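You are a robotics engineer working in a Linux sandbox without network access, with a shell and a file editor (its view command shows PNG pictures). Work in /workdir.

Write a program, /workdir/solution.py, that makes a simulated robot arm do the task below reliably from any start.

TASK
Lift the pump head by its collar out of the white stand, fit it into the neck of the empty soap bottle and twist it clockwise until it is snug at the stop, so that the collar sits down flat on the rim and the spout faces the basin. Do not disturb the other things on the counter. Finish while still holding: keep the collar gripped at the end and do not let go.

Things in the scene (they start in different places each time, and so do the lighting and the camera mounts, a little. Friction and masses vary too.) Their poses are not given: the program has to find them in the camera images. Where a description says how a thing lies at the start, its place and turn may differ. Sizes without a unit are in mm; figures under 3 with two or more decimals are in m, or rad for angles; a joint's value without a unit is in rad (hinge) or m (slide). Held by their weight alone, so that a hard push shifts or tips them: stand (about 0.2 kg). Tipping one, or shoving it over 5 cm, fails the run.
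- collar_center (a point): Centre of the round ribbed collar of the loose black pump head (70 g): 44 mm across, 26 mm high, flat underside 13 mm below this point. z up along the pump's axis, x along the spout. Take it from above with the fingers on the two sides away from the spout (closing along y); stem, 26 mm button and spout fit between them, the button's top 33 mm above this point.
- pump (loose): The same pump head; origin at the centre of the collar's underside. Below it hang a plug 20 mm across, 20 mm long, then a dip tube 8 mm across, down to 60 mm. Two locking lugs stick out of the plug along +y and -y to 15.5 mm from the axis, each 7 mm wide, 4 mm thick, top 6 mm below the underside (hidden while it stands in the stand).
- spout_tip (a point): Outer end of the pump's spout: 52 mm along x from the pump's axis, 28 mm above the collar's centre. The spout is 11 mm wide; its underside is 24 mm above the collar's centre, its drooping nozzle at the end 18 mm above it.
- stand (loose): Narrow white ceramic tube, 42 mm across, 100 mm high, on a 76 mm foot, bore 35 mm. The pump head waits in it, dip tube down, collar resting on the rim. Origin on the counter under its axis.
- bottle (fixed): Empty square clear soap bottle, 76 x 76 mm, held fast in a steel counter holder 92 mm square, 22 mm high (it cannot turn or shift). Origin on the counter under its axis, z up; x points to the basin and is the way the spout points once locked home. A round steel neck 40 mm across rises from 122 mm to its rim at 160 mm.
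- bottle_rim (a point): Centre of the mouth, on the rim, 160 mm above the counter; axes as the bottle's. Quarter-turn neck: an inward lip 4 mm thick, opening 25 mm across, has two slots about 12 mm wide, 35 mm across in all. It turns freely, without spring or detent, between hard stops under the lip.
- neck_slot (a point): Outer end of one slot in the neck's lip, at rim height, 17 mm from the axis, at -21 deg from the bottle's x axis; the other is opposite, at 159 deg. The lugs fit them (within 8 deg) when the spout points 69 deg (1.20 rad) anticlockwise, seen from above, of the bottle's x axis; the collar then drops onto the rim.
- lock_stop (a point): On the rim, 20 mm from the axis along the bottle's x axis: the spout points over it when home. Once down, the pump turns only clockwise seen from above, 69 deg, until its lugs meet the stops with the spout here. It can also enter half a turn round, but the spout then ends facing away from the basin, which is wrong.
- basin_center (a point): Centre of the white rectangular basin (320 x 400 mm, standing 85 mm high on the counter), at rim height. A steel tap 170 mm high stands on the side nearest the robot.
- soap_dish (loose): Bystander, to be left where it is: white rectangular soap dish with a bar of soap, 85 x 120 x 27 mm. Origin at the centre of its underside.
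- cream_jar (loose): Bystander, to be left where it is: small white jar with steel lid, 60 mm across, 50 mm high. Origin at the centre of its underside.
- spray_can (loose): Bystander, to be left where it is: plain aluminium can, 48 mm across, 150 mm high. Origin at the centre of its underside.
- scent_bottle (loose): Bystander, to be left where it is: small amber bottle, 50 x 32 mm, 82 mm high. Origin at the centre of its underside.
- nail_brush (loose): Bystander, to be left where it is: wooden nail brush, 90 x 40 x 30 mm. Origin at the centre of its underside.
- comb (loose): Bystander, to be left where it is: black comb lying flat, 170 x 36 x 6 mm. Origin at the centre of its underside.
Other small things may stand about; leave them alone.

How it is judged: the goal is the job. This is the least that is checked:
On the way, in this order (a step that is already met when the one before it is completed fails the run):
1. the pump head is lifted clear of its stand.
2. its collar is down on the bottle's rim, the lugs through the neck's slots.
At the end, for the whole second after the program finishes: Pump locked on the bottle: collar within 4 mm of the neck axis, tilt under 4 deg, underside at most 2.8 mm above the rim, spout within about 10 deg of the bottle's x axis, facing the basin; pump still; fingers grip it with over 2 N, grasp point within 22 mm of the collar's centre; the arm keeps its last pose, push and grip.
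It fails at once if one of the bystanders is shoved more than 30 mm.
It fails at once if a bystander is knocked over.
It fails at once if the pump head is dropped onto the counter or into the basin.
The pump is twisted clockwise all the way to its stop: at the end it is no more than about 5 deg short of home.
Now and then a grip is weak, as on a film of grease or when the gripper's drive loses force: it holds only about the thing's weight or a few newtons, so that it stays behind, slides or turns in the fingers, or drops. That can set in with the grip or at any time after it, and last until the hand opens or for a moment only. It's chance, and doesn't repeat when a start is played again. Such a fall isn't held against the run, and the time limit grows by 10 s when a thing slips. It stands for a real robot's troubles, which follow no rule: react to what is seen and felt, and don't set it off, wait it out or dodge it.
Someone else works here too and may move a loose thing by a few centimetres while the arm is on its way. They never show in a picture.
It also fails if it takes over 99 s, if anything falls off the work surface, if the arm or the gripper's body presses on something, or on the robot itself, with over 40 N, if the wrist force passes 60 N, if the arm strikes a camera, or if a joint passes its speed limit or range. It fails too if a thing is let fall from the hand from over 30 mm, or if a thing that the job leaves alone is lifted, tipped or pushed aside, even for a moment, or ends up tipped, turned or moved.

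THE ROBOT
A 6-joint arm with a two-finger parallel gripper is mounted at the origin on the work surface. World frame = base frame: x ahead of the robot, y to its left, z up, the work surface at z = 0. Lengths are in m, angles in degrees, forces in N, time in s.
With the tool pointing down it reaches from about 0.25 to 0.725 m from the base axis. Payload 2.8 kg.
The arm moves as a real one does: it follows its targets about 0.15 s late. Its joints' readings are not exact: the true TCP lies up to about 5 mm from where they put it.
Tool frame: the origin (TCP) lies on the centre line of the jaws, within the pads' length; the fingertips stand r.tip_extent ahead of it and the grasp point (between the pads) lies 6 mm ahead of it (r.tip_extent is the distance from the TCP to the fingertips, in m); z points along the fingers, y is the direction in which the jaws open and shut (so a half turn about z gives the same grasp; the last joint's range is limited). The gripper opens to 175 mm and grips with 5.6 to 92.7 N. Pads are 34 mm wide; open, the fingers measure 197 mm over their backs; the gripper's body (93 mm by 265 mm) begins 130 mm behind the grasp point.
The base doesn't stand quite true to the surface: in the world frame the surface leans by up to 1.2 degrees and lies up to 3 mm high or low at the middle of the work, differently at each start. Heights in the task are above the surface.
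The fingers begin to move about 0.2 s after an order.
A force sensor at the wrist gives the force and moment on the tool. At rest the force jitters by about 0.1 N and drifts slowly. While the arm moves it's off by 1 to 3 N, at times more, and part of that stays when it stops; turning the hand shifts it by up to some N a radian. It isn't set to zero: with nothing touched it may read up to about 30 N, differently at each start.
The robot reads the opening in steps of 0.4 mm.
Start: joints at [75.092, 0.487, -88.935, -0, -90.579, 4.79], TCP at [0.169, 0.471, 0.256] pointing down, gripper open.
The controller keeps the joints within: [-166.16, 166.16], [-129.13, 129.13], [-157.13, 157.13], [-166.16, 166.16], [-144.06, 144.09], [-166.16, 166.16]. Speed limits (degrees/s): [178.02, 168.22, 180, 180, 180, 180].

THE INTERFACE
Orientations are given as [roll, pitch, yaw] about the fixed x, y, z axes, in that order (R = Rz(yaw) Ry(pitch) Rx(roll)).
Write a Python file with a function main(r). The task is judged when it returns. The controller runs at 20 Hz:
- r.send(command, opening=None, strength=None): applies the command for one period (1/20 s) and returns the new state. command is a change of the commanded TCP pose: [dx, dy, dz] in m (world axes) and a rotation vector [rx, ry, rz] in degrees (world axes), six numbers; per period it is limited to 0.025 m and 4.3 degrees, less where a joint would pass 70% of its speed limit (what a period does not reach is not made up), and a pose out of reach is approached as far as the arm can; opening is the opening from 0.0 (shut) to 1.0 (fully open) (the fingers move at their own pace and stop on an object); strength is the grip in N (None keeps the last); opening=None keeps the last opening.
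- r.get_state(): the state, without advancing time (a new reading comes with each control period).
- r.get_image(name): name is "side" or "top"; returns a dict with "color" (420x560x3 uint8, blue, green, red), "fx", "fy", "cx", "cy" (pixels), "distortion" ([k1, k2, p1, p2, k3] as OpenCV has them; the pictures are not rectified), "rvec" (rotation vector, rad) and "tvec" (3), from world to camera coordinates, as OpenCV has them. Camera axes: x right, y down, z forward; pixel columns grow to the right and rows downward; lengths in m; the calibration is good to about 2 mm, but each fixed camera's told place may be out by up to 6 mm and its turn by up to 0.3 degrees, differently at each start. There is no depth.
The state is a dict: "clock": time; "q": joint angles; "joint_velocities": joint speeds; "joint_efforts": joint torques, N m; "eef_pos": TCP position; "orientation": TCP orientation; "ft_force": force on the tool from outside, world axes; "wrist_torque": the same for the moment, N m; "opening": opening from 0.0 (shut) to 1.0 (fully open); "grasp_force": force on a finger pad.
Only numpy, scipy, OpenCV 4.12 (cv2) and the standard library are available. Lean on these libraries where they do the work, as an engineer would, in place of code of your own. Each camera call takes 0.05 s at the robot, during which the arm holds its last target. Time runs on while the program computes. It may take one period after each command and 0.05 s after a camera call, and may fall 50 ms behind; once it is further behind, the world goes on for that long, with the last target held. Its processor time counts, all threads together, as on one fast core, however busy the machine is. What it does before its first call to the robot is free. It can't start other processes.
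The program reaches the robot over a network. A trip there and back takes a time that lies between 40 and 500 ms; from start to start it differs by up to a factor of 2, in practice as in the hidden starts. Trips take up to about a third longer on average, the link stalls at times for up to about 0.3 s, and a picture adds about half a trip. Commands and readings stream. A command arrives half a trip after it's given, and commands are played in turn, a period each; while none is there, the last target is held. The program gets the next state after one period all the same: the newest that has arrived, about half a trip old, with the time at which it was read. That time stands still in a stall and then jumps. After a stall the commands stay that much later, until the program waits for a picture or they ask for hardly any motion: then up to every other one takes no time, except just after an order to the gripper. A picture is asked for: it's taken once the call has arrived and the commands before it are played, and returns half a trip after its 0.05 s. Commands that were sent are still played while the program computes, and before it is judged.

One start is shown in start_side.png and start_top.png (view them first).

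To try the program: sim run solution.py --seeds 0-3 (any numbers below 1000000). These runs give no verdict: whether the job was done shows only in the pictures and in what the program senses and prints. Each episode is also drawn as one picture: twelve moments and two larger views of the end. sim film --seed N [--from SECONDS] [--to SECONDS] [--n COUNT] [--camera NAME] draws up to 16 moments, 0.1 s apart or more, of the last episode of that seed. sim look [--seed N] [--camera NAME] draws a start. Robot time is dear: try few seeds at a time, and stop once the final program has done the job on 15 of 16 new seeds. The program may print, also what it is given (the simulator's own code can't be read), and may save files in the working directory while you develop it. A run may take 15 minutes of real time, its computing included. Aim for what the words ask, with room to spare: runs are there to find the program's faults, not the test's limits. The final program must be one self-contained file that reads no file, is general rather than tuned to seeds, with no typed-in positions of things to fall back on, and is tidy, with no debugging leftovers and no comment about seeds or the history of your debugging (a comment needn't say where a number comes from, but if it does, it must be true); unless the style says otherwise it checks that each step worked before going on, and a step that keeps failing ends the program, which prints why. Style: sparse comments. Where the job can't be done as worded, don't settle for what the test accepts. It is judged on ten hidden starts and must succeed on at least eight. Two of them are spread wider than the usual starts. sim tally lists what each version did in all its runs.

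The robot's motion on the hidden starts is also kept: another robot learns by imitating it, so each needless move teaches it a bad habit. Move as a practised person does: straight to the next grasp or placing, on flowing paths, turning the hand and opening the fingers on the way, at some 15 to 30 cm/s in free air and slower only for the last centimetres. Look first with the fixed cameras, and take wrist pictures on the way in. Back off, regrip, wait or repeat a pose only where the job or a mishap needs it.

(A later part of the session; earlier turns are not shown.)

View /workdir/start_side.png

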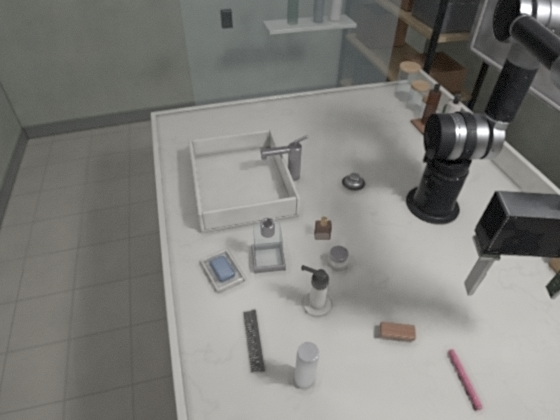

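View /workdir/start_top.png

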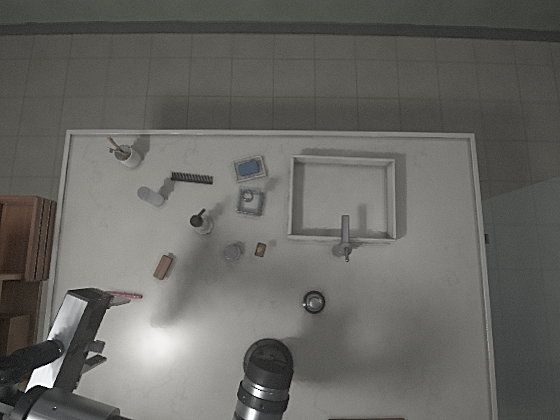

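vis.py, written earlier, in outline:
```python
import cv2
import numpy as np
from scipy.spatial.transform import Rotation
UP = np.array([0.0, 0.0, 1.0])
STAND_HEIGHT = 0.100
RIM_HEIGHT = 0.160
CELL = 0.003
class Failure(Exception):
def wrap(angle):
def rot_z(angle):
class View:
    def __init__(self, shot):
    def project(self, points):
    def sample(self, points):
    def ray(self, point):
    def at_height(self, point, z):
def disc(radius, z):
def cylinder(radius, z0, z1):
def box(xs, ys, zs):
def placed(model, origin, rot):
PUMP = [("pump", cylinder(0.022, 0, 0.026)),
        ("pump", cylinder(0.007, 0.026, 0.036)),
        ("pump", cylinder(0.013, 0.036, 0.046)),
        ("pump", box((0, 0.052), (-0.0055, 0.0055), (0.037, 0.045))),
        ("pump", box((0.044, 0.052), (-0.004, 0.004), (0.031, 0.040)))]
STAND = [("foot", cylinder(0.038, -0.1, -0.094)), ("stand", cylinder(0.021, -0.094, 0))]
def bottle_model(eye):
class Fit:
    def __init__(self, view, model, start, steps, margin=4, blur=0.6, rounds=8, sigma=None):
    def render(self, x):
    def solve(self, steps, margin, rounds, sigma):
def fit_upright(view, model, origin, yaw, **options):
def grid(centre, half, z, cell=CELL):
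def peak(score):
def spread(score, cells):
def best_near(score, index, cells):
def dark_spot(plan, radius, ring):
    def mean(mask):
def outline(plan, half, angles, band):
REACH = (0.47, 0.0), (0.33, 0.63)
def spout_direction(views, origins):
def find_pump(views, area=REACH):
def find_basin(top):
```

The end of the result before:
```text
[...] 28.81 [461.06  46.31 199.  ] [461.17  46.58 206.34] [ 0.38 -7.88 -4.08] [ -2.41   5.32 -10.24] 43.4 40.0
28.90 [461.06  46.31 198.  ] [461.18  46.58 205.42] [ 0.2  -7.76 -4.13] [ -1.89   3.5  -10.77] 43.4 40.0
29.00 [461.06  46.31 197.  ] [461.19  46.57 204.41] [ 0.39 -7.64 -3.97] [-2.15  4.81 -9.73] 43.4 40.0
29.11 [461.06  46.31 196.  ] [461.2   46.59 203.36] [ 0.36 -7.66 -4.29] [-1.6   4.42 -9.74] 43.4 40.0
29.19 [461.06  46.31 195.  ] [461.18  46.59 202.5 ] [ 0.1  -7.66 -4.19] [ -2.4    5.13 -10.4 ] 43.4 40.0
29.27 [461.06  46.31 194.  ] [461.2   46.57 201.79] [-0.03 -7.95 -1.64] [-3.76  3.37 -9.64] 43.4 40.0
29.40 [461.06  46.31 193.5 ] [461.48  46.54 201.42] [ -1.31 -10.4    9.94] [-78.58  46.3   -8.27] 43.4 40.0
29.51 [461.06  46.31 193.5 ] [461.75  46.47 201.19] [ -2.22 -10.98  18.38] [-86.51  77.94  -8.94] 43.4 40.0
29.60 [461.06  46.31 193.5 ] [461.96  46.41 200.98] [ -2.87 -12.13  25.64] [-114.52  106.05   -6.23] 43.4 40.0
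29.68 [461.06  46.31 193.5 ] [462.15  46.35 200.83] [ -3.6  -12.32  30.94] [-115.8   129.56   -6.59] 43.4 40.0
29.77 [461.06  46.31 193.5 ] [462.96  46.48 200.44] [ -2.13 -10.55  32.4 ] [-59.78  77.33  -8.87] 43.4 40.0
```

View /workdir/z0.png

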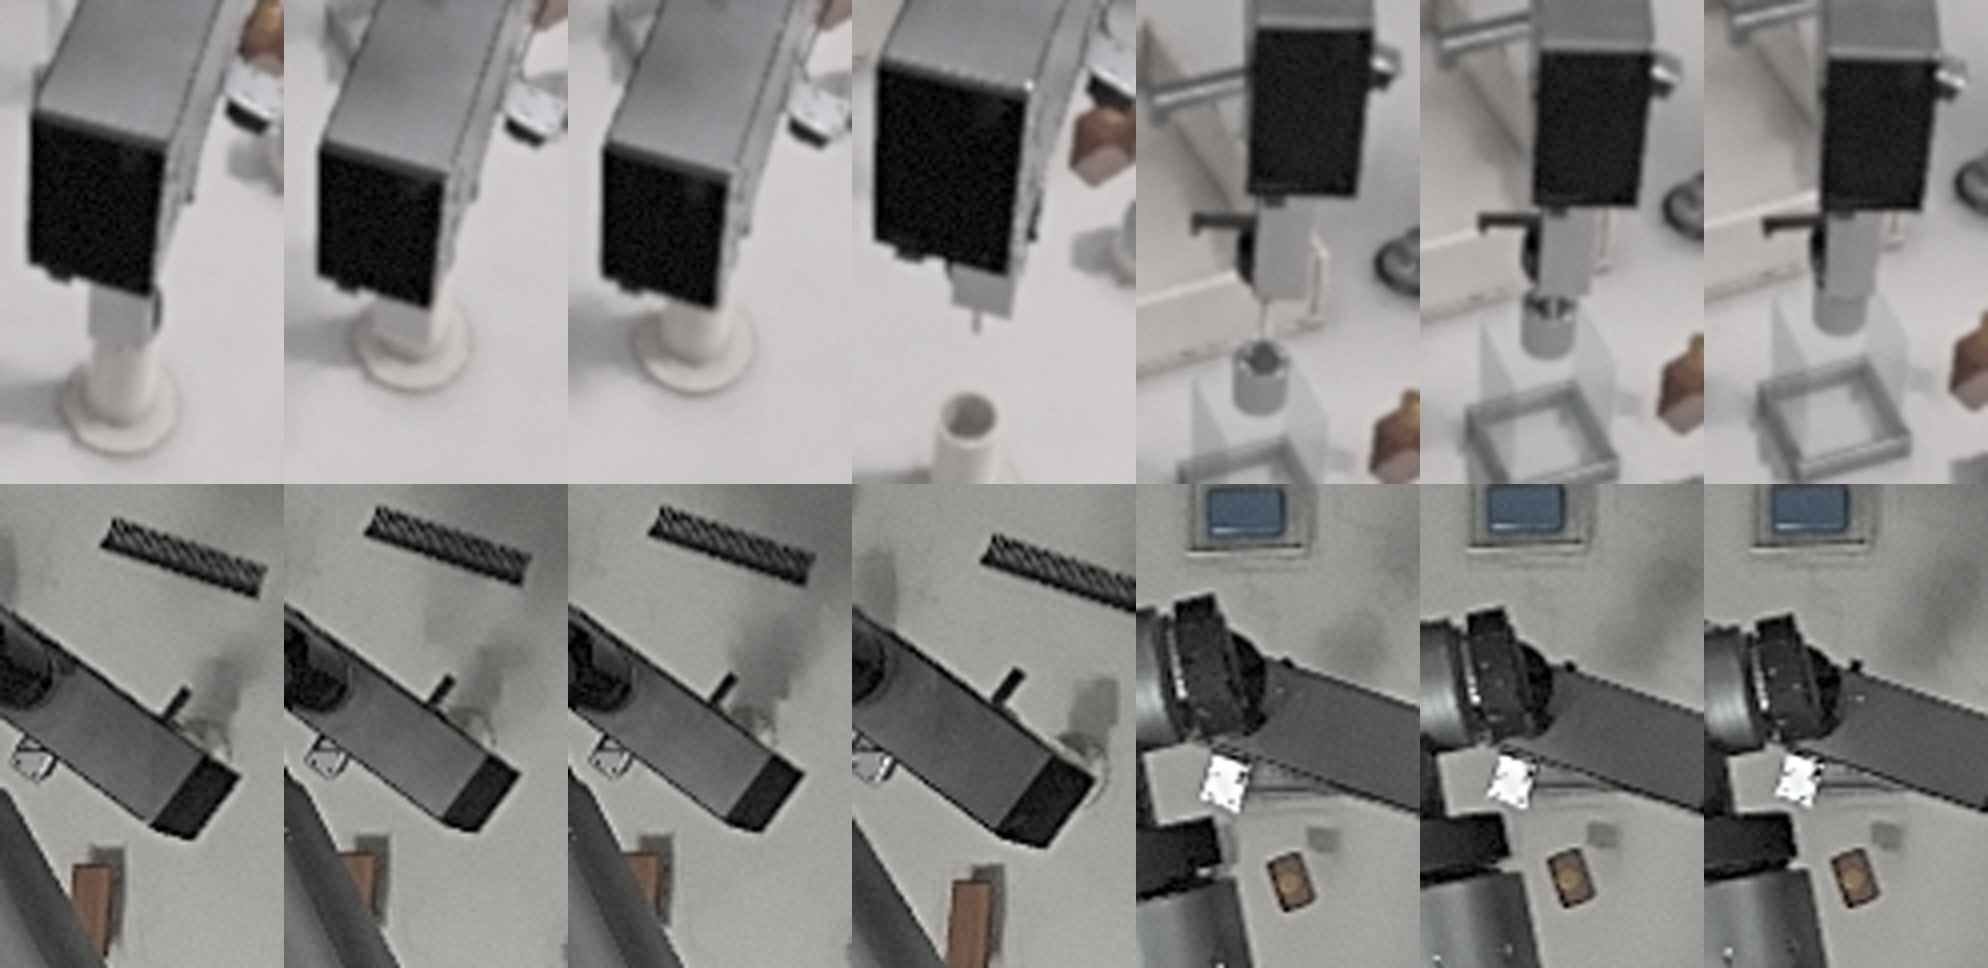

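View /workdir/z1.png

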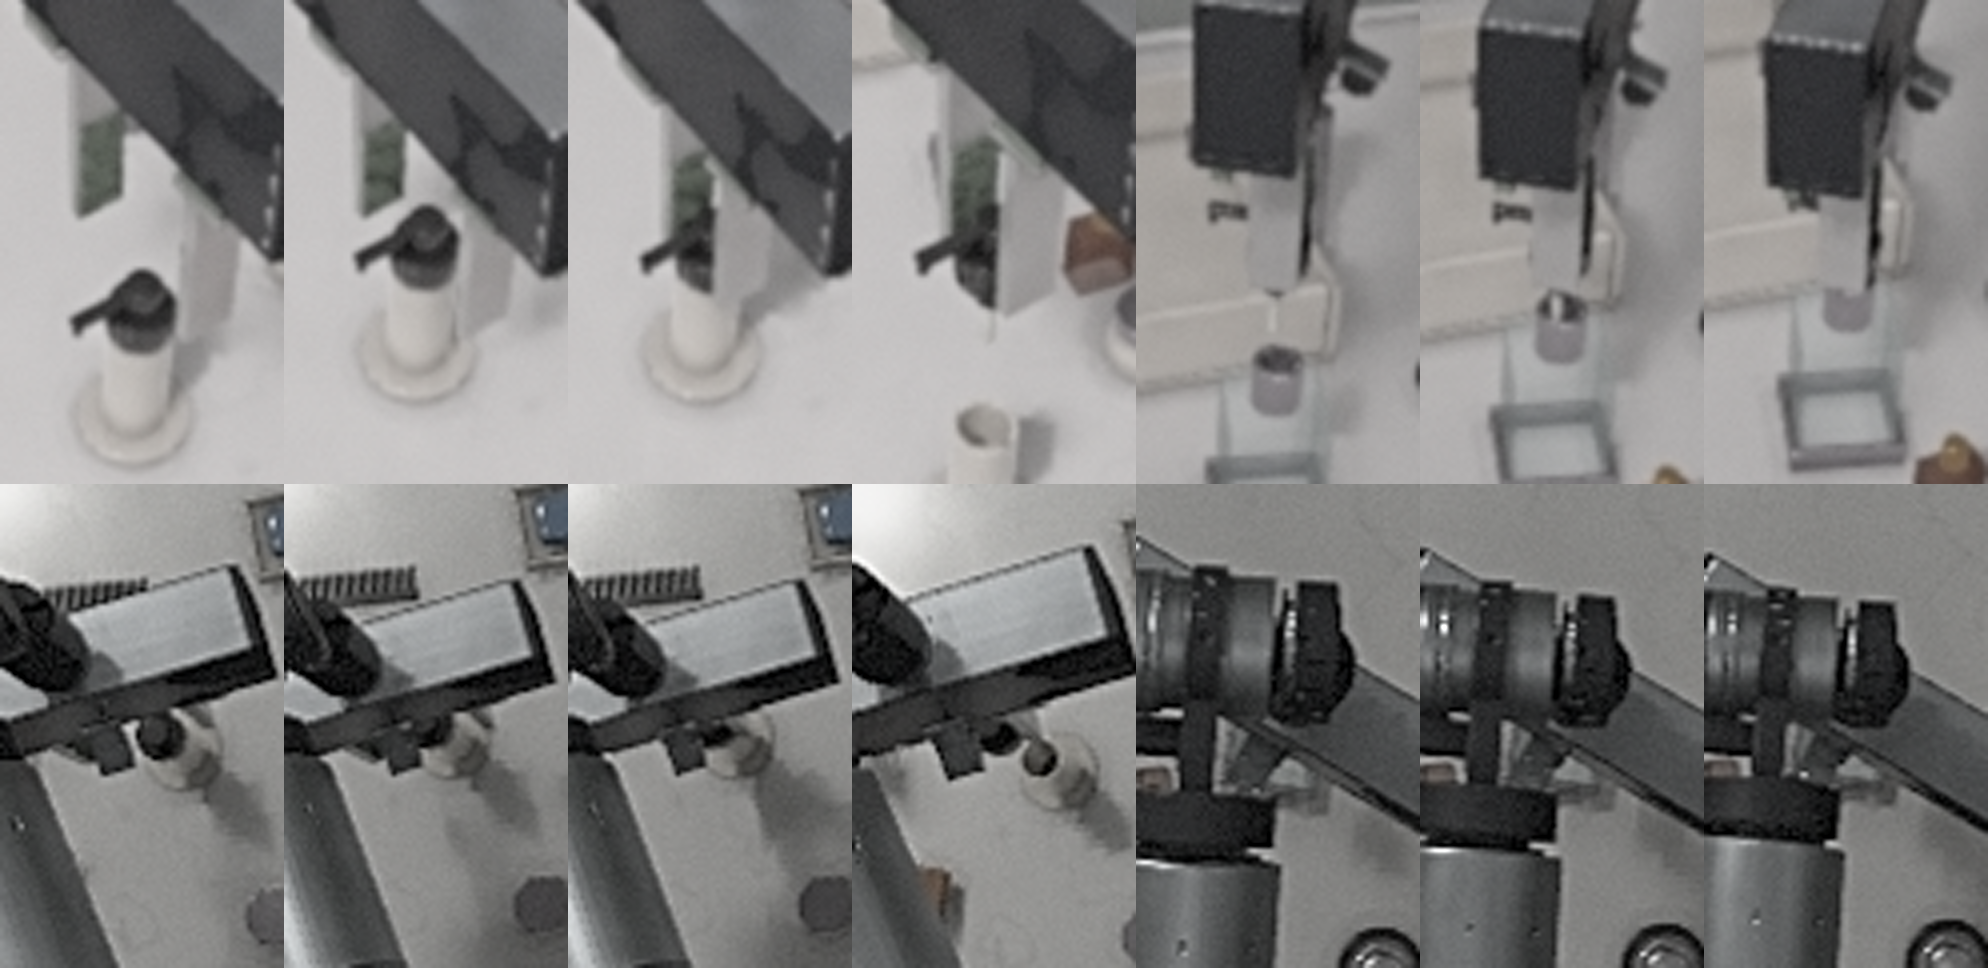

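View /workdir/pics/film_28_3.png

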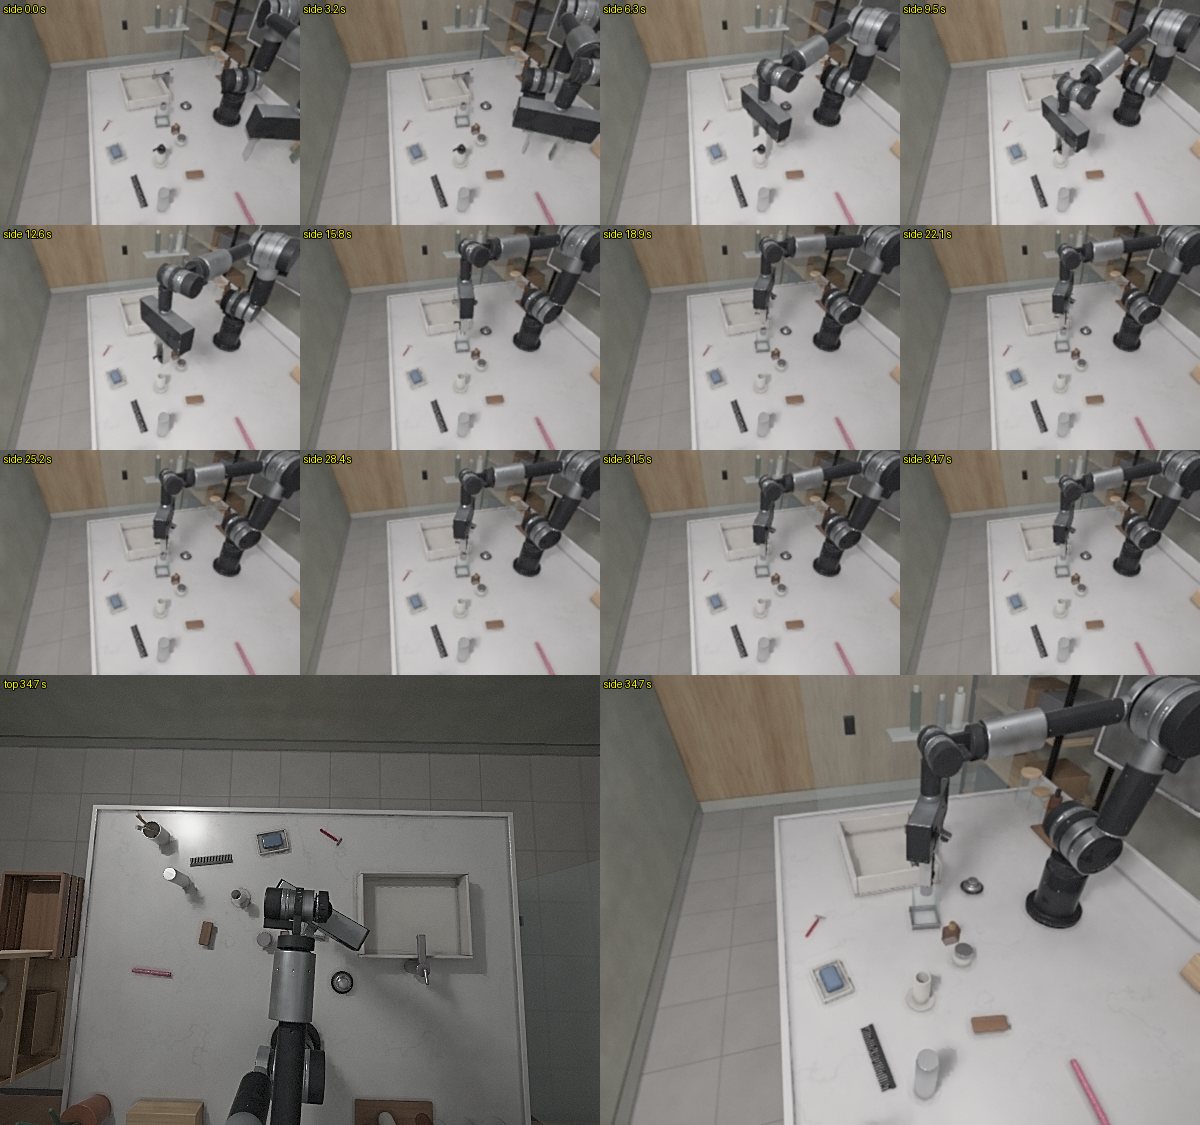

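```bash
cd /workdir; cat > t4.py <<'E'
from vis import *
import pickle,glob
np.set_printoptions(precision=2,suppress=True,linewidth=200)
rows={'side':[],'top':[]}
for k,f in enumerate(['runs/e0.5257.pkl','runs/e0.5215.pkl']):
    L,S=pickle.load(open(f,'rb'))
    for n in('side','top'):
        row=[]
        for tag,d,s in [S[0],S[1],S[5]]:
            v=View(d[n]);R=Rotation.from_euler('xyz',s['orientation'],degrees=True).as_matrix();p=s['eef_pos']
            u=v.project(p+.12*UP).round()
            im=cv2.resize(cv2.getRectSubPix(d[n]['color'],(161,161),tuple(u)),None,fx=4,fy=4,interpolation=cv2.INTER_CUBIC)
            im=(255*(im/255.)**.7).astype(np.uint8)
            o=s['opening']*.175/2
            for b in(box((-.0465,.0465),(-.1325,.1325),(-.124,-.2)),box((-.017,.017),(o,o+.011),(.017,)),box((-.017,.017),(-o,-o-.011),(.017,))):
                for q in v.project(b@R.T+p):cv2.circle(im,tuple(((q-u+80.5)*4-.5).round().astype(int)),2,(0,0,255),-1)
            row.append(im)
        rows[n].append(np.hstack(row))
    if k==1:
      for c,s in L[::3]:
        if s['clock']>19.5:print('%.2f'%s['clock'],c[:3]*1e3,s['eef_pos']*1e3,s['ft_force'],s['wrist_torque']*100,'%.1f %.1f'%(s['opening']*175,s['grasp_force']))
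for n in rows:cv2.imwrite(n+'.png',np.vstack(rows[n]))
E
python3 t4.py
```

View /workdir/side.png

View /workdir/top.png

```text
20.78 [439.08 -64.53 218.  ] [439.19 -64.26 218.62] [ 3.97 -0.45 -0.28] [-1.62 -6.2   1.79] 43.4 29.1
20.93 [439.08 -64.53 218.  ] [439.21 -64.26 218.63] [ 4.12 -0.33 -0.27] [-2.55 -6.01  1.86] 43.4 29.1
21.09 [440.12 -65.13 218.  ] [439.21 -64.23 218.62] [ 3.94 -0.47 -0.37] [-2.17 -6.15  2.82] 43.4 29.1
21.23 [441.16 -65.72 218.  ] [439.2  -64.25 218.63] [ 4.06 -0.32 -0.33] [-1.14 -5.75  3.33] 43.4 29.1
21.39 [442.21 -66.31 218.  ] [439.18 -64.25 218.62] [ 4.06 -0.38 -0.29] [-2.96 -5.9   3.  ] 43.4 29.1
21.53 [443.25 -66.91 218.  ] [439.11 -64.35 218.21] [ 3.8  -0.32 -0.22] [-1.62 -5.36  3.56] 43.4 29.1
21.69 [444.29 -67.5  218.  ] [439.23 -64.92 217.02] [ 3.85 -0.33 -0.54] [-1.81 -5.57  2.7 ] 43.4 29.1
21.84 [445.34 -68.09 218.  ] [440.96 -65.57 217.79] [ 3.96 -0.44 -0.21] [-2.48 -7.34  1.92] 43.4 29.1
21.98 [446.38 -68.69 218.  ] [442.32 -66.14 218.3 ] [ 3.92 -0.46 -0.49] [-2.37 -6.37  3.29] 43.4 29.1
22.13 [447.42 -69.28 218.  ] [443.48 -66.76 218.46] [ 3.6  -0.63 -0.58] [-5.51  3.23  2.1 ] 43.4 29.1
22.28 [448.46 -69.87 218.  ] [444.45 -67.36 218.53] [ 3.6  -0.21 -0.33] [-2.72  3.11  1.17] 43.4 29.1
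22.43 [449.51 -70.47 218.  ] [445.69 -67.97 218.61] [ 3.49 -0.39 -0.26] [-2.21  3.62  2.84] 43.4 29.1
22.59 [450.55 -71.06 218.  ] [446.8  -68.56 218.61] [ 3.66 -0.49 -0.19] [-2.25  2.3   1.6 ] 43.4 29.1
22.74 [451.59 -71.65 218.  ] [447.83 -69.17 218.61] [ 3.98 -0.29 -0.28] [-2.24  3.02  1.22] 43.4 29.1
22.90 [452.64 -72.24 218.  ] [448.93 -69.79 218.61] [ 3.6  -0.24 -0.37] [-2.04  2.61  1.54] 43.4 29.1
23.03 [453.68 -72.84 218.  ] [449.87 -70.33 218.64] [ 3.94 -0.47 -0.34] [-1.98  2.96  1.62] 43.4 29.1
23.19 [454.72 -73.43 218.  ] [450.99 -70.95 218.63] [ 3.81 -0.23 -0.46] [-1.9   2.12  0.86] 43.4 29.1
23.34 [455.77 -74.02 218.  ] [452.03 -71.54 218.63] [ 4.06 -0.58 -0.4 ] [-1.67  2.91  2.93] 43.4 29.1
23.49 [456.46 -74.42 218.  ] [453.06 -72.15 218.63] [ 3.77 -0.38 -0.44] [-1.49  2.18  1.97] 43.4 29.1
23.65 [456.46 -74.42 218.  ] [454.16 -72.76 218.63] [ 3.88 -0.27 -0.35] [-1.69  2.69  0.28] 43.4 29.1
23.77 [456.46 -74.42 218.  ] [455.   -73.21 218.63] [ 3.61 -0.36 -0.37] [-1.94  2.91  2.22] 43.4 29.1
23.94 [453.02 -72.46 218.  ] [456.18 -73.9  218.62] [ 3.76 -0.17 -0.2 ] [-3.41  1.52  0.61] 43.4 29.1
24.10 [442.52 -66.49 218.  ] [456.54 -74.13 218.58] [ 3.68 -0.35 -0.29] [-1.96  1.1   3.23] 43.4 29.1
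24.25 [439.08 -64.53 218.  ] [456.55 -74.13 218.59] [ 3.59 -0.31 -0.4 ] [-1.71  3.78  1.73] 43.4 29.1
24.36 [439.08 -64.53 218.  ] [456.56 -74.12 218.58] [ 3.56 -0.33 -0.47] [-0.88  3.04  0.22] 43.4 29.1
24.55 [438.73 -64.34 218.  ] [449.75 -71.31 217.98] [ 4.19 -0.54 -0.65] [-4.43 -5.48  1.19] 43.4 29.1
24.66 [437.69 -63.74 218.  ] [443.92 -67.17 218.75] [ 3.73 -0.46 -0.3 ] [-5.18 -5.14  1.99] 43.4 29.1
24.81 [436.64 -63.15 218.  ] [440.69 -64.72 219.5 ] [ 4.09 -0.52 -0.41] [-4.24 -9.63  1.74] 43.4 29.1
24.97 [435.6  -62.56 218.  ] [439.9  -64.43 219.04] [ 4.32 -0.47 -0.43] [ -7.17 -11.74   3.36] 43.4 29.1
25.14 [434.56 -61.96 218.  ] [438.64 -63.96 218.21] [ 4.28 -0.54 -0.56] [ -7.63 -12.15   2.36] 43.4 29.1
25.30 [433.51 -61.37 218.  ] [437.45 -63.25 218.4 ] [ 4.33 -0.63 -0.36] [ -7.6  -10.81   1.6 ] 43.4 29.1
25.45 [432.47 -60.78 218.  ] [436.39 -62.62 218.58] [ 4.28 -0.56 -0.29] [ -5.44 -12.48   2.85] 43.4 29.1
25.57 [431.43 -60.18 218.  ] [435.49 -62.12 218.61] [ 4.2  -0.6  -0.44] [ -7.1  -12.11   2.31] 43.4 29.1
25.75 [430.38 -59.59 218.  ] [434.27 -61.43 218.64] [ 4.28 -0.49 -0.44] [ -7.76 -11.41   2.21] 43.4 29.1
25.88 [429.34 -59.   218.  ] [433.4  -60.95 218.63] [ 4.25 -0.68 -0.24] [ -7.15 -12.33   2.48] 43.4 29.1
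26.05 [428.3 -58.4 218. ] [432.16 -60.26 218.62] [ 4.33 -0.7  -0.67] [ -8.02 -11.16   3.33] 43.4 29.1
26.15 [427.25 -57.81 218.  ] [431.48 -59.86 218.63] [ 4.54 -0.31 -0.45] [ -6.03 -13.03   2.45] 43.4 29.1
26.32 [426.21 -57.22 218.  ] [430.47 -59.28 218.64] [ 4.58 -0.66 -0.5 ] [ -7.68 -10.55   1.19] 43.4 29.1
26.49 [425.17 -56.62 218.  ] [429.32 -58.65 218.6 ] [ 4.31 -0.65 -0.41] [-10.94 -11.98   1.51] 43.4 29.1
26.63 [424.13 -56.03 218.  ] [428.34 -58.08 218.62] [ 4.36 -0.64 -0.48] [ -9.76 -10.84   1.83] 43.4 29.1
26.79 [423.08 -55.44 218.  ] [427.23 -57.45 218.63] [ 4.32 -0.9  -0.57] [-11.2  -11.48   1.8 ] 43.4 29.1
26.94 [422.04 -54.84 218.  ] [426.19 -56.87 218.64] [ 4.47 -0.68 -0.39] [-11.15 -10.88   3.03] 43.4 29.1
27.09 [421.69 -54.65 218.  ] [425.13 -56.27 218.6 ] [ 4.3  -0.79 -0.5 ] [-10.99 -10.77   1.7 ] 43.4 29.1
27.22 [421.69 -54.65 218.  ] [424.28 -55.77 218.62] [ 4.33 -0.87 -0.55] [-11.87 -11.61   0.95] 43.4 29.1
27.38 [421.69 -54.65 218.  ] [423.11 -55.11 218.6 ] [ 4.3  -0.73 -0.32] [ -9.3  -11.83   1.  ] 43.4 29.1
27.55 [428.53 -58.54 218.  ] [422.07 -54.5  218.65] [ 3.96 -0.61 -0.81] [-9.27 -9.72  1.36] 43.4 29.1
27.69 [438.11 -63.99 218.  ] [421.84 -54.36 218.66] [ 4.19 -0.82 -0.58] [-11.07  -9.86   1.41] 43.4 29.1
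27.83 [439.08 -64.53 218.  ] [421.84 -54.38 218.65] [ 4.23 -0.9  -0.63] [-10.76 -11.16   1.37] 43.4 29.1
27.98 [439.08 -64.53 218.  ] [422.4  -54.41 218.61] [ 3.28 -0.43 -1.1 ] [0.64 6.62 1.36] 43.4 29.1
28.11 [439.08 -64.53 217.  ] [428.51 -57.38 219.14] [ 4.11 -0.41 -0.37] [ 1.16 -5.64  2.5 ] 43.4 29.1
28.30 [439.08 -64.53 215.5 ] [437.33 -63.19 217.75] [ 4.07 -0.68 -0.79] [-4.48 -6.71  0.02] 43.4 29.1
28.45 [439.08 -64.53 214.  ] [438.33 -63.87 218.08] [ 3.91 -0.27 -0.63] [-5.91  1.12  1.18] 43.4 29.1
28.60 [439.08 -64.53 212.5 ] [438.98 -63.96 218.19] [ 3.79 -0.41 -0.67] [-3.51  1.89  1.8 ] 43.4 29.1
28.74 [439.08 -64.53 211.  ] [440.04 -64.07 218.2 ] [ 3.67 -0.44 -0.56] [-3.58  3.59  2.73] 43.4 29.1
28.90 [439.08 -64.53 209.5 ] [440.17 -64.12 216.75] [ 4.17 -0.21 -0.54] [-3.26 -5.45  3.14] 43.4 29.1
29.02 [439.08 -64.53 208.  ] [439.69 -64.14 215.11] [ 4.23 -0.48 -0.45] [-2.44 -5.99  1.1 ] 43.4 29.1
29.17 [439.08 -64.53 206.5 ] [439.46 -64.1  213.43] [ 4.05 -0.32 -0.36] [-2.19 -5.34  1.62] 43.4 29.1
29.35 [439.08 -64.53 205.  ] [439.32 -64.12 211.27] [ 4.04 -0.61 -0.29] [-3.09 -4.39  2.91] 43.4 29.1
29.50 [439.08 -64.53 203.5 ] [439.25 -64.1  209.63] [ 3.98 -0.37 -0.39] [-3.45 -5.25  2.36] 43.4 29.1
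29.64 [439.08 -64.53 202.  ] [439.21 -64.11 208.19] [ 4.1  -0.34 -0.58] [-2.53 -5.95  0.23] 43.4 29.1
29.80 [439.08 -64.53 200.5 ] [439.19 -64.12 206.71] [ 3.98 -0.31 -0.35] [-3.83 -5.23  1.52] 43.4 29.1
29.95 [439.08 -64.53 199.  ] [439.23 -64.11 205.35] [ 4.22 -0.44 -0.12] [-2.6  -6.25  2.25] 43.4 29.1
30.05 [439.08 -64.53 197.5 ] [439.21 -64.11 204.32] [ 4.22 -0.39 -0.19] [-1.35 -5.5   2.49] 43.4 29.1
30.24 [439.08 -64.53 196.  ] [439.21 -64.1  202.43] [ 4.   -0.53 -0.08] [-2.79 -6.66  1.45] 43.4 29.1
30.38 [439.08 -64.53 194.5 ] [439.23 -64.13 201.34] [ 3.5  -1.18  3.12] [-19.56  11.89   0.75] 43.4 29.1
30.53 [439.08 -64.53 193.  ] [439.31 -64.13 199.76] [ 3.41 -1.15  2.75] [-16.19   8.34   3.47] 43.4 29.1
30.69 [439.08 -64.53 191.5 ] [439.26 -64.12 198.01] [ 3.64 -0.73  3.08] [-10.34   5.85   1.43] 43.4 29.1
30.85 [439.08 -64.53 190.  ] [439.24 -64.12 196.38] [ 3.57 -0.58  3.06] [-6.98  4.34  2.3 ] 43.4 29.1
31.00 [439.08 -64.53 188.5 ] [439.22 -64.11 194.85] [ 3.76 -0.45  2.95] [-3.44  4.1   2.58] 43.4 29.1
31.12 [439.08 -64.53 187.  ] [439.2  -64.15 193.58] [ 3.74 -0.27  2.98] [5.52 0.62 1.88] 43.4 29.1
31.29 [439.08 -64.53 185.5 ] [439.25 -64.2  191.93] [3.93 0.01 2.74] [ 8.17 -2.07  1.79] 43.4 29.1
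31.44 [439.08 -64.53 184.5 ] [439.23 -64.22 190.81] [ 2.48  0.76 11.24] [39.51 33.26  4.59] 43.4 40.0
31.59 [439.08 -64.53 184.5 ] [439.29 -64.26 190.53] [-0.56  2.2  24.05] [ 85.94 111.24   4.5 ] 43.4 40.0
31.74 [439.08 -64.53 184.5 ] [439.3  -64.28 190.28] [-3.82  3.71 37.89] [134.45 197.03   8.22] 43.4 40.0
31.84 [439.08 -64.53 184.5 ] [439.26 -64.28 190.12] [-6.17  4.86 47.25] [170.17 256.32   9.82] 43.4 40.0
```

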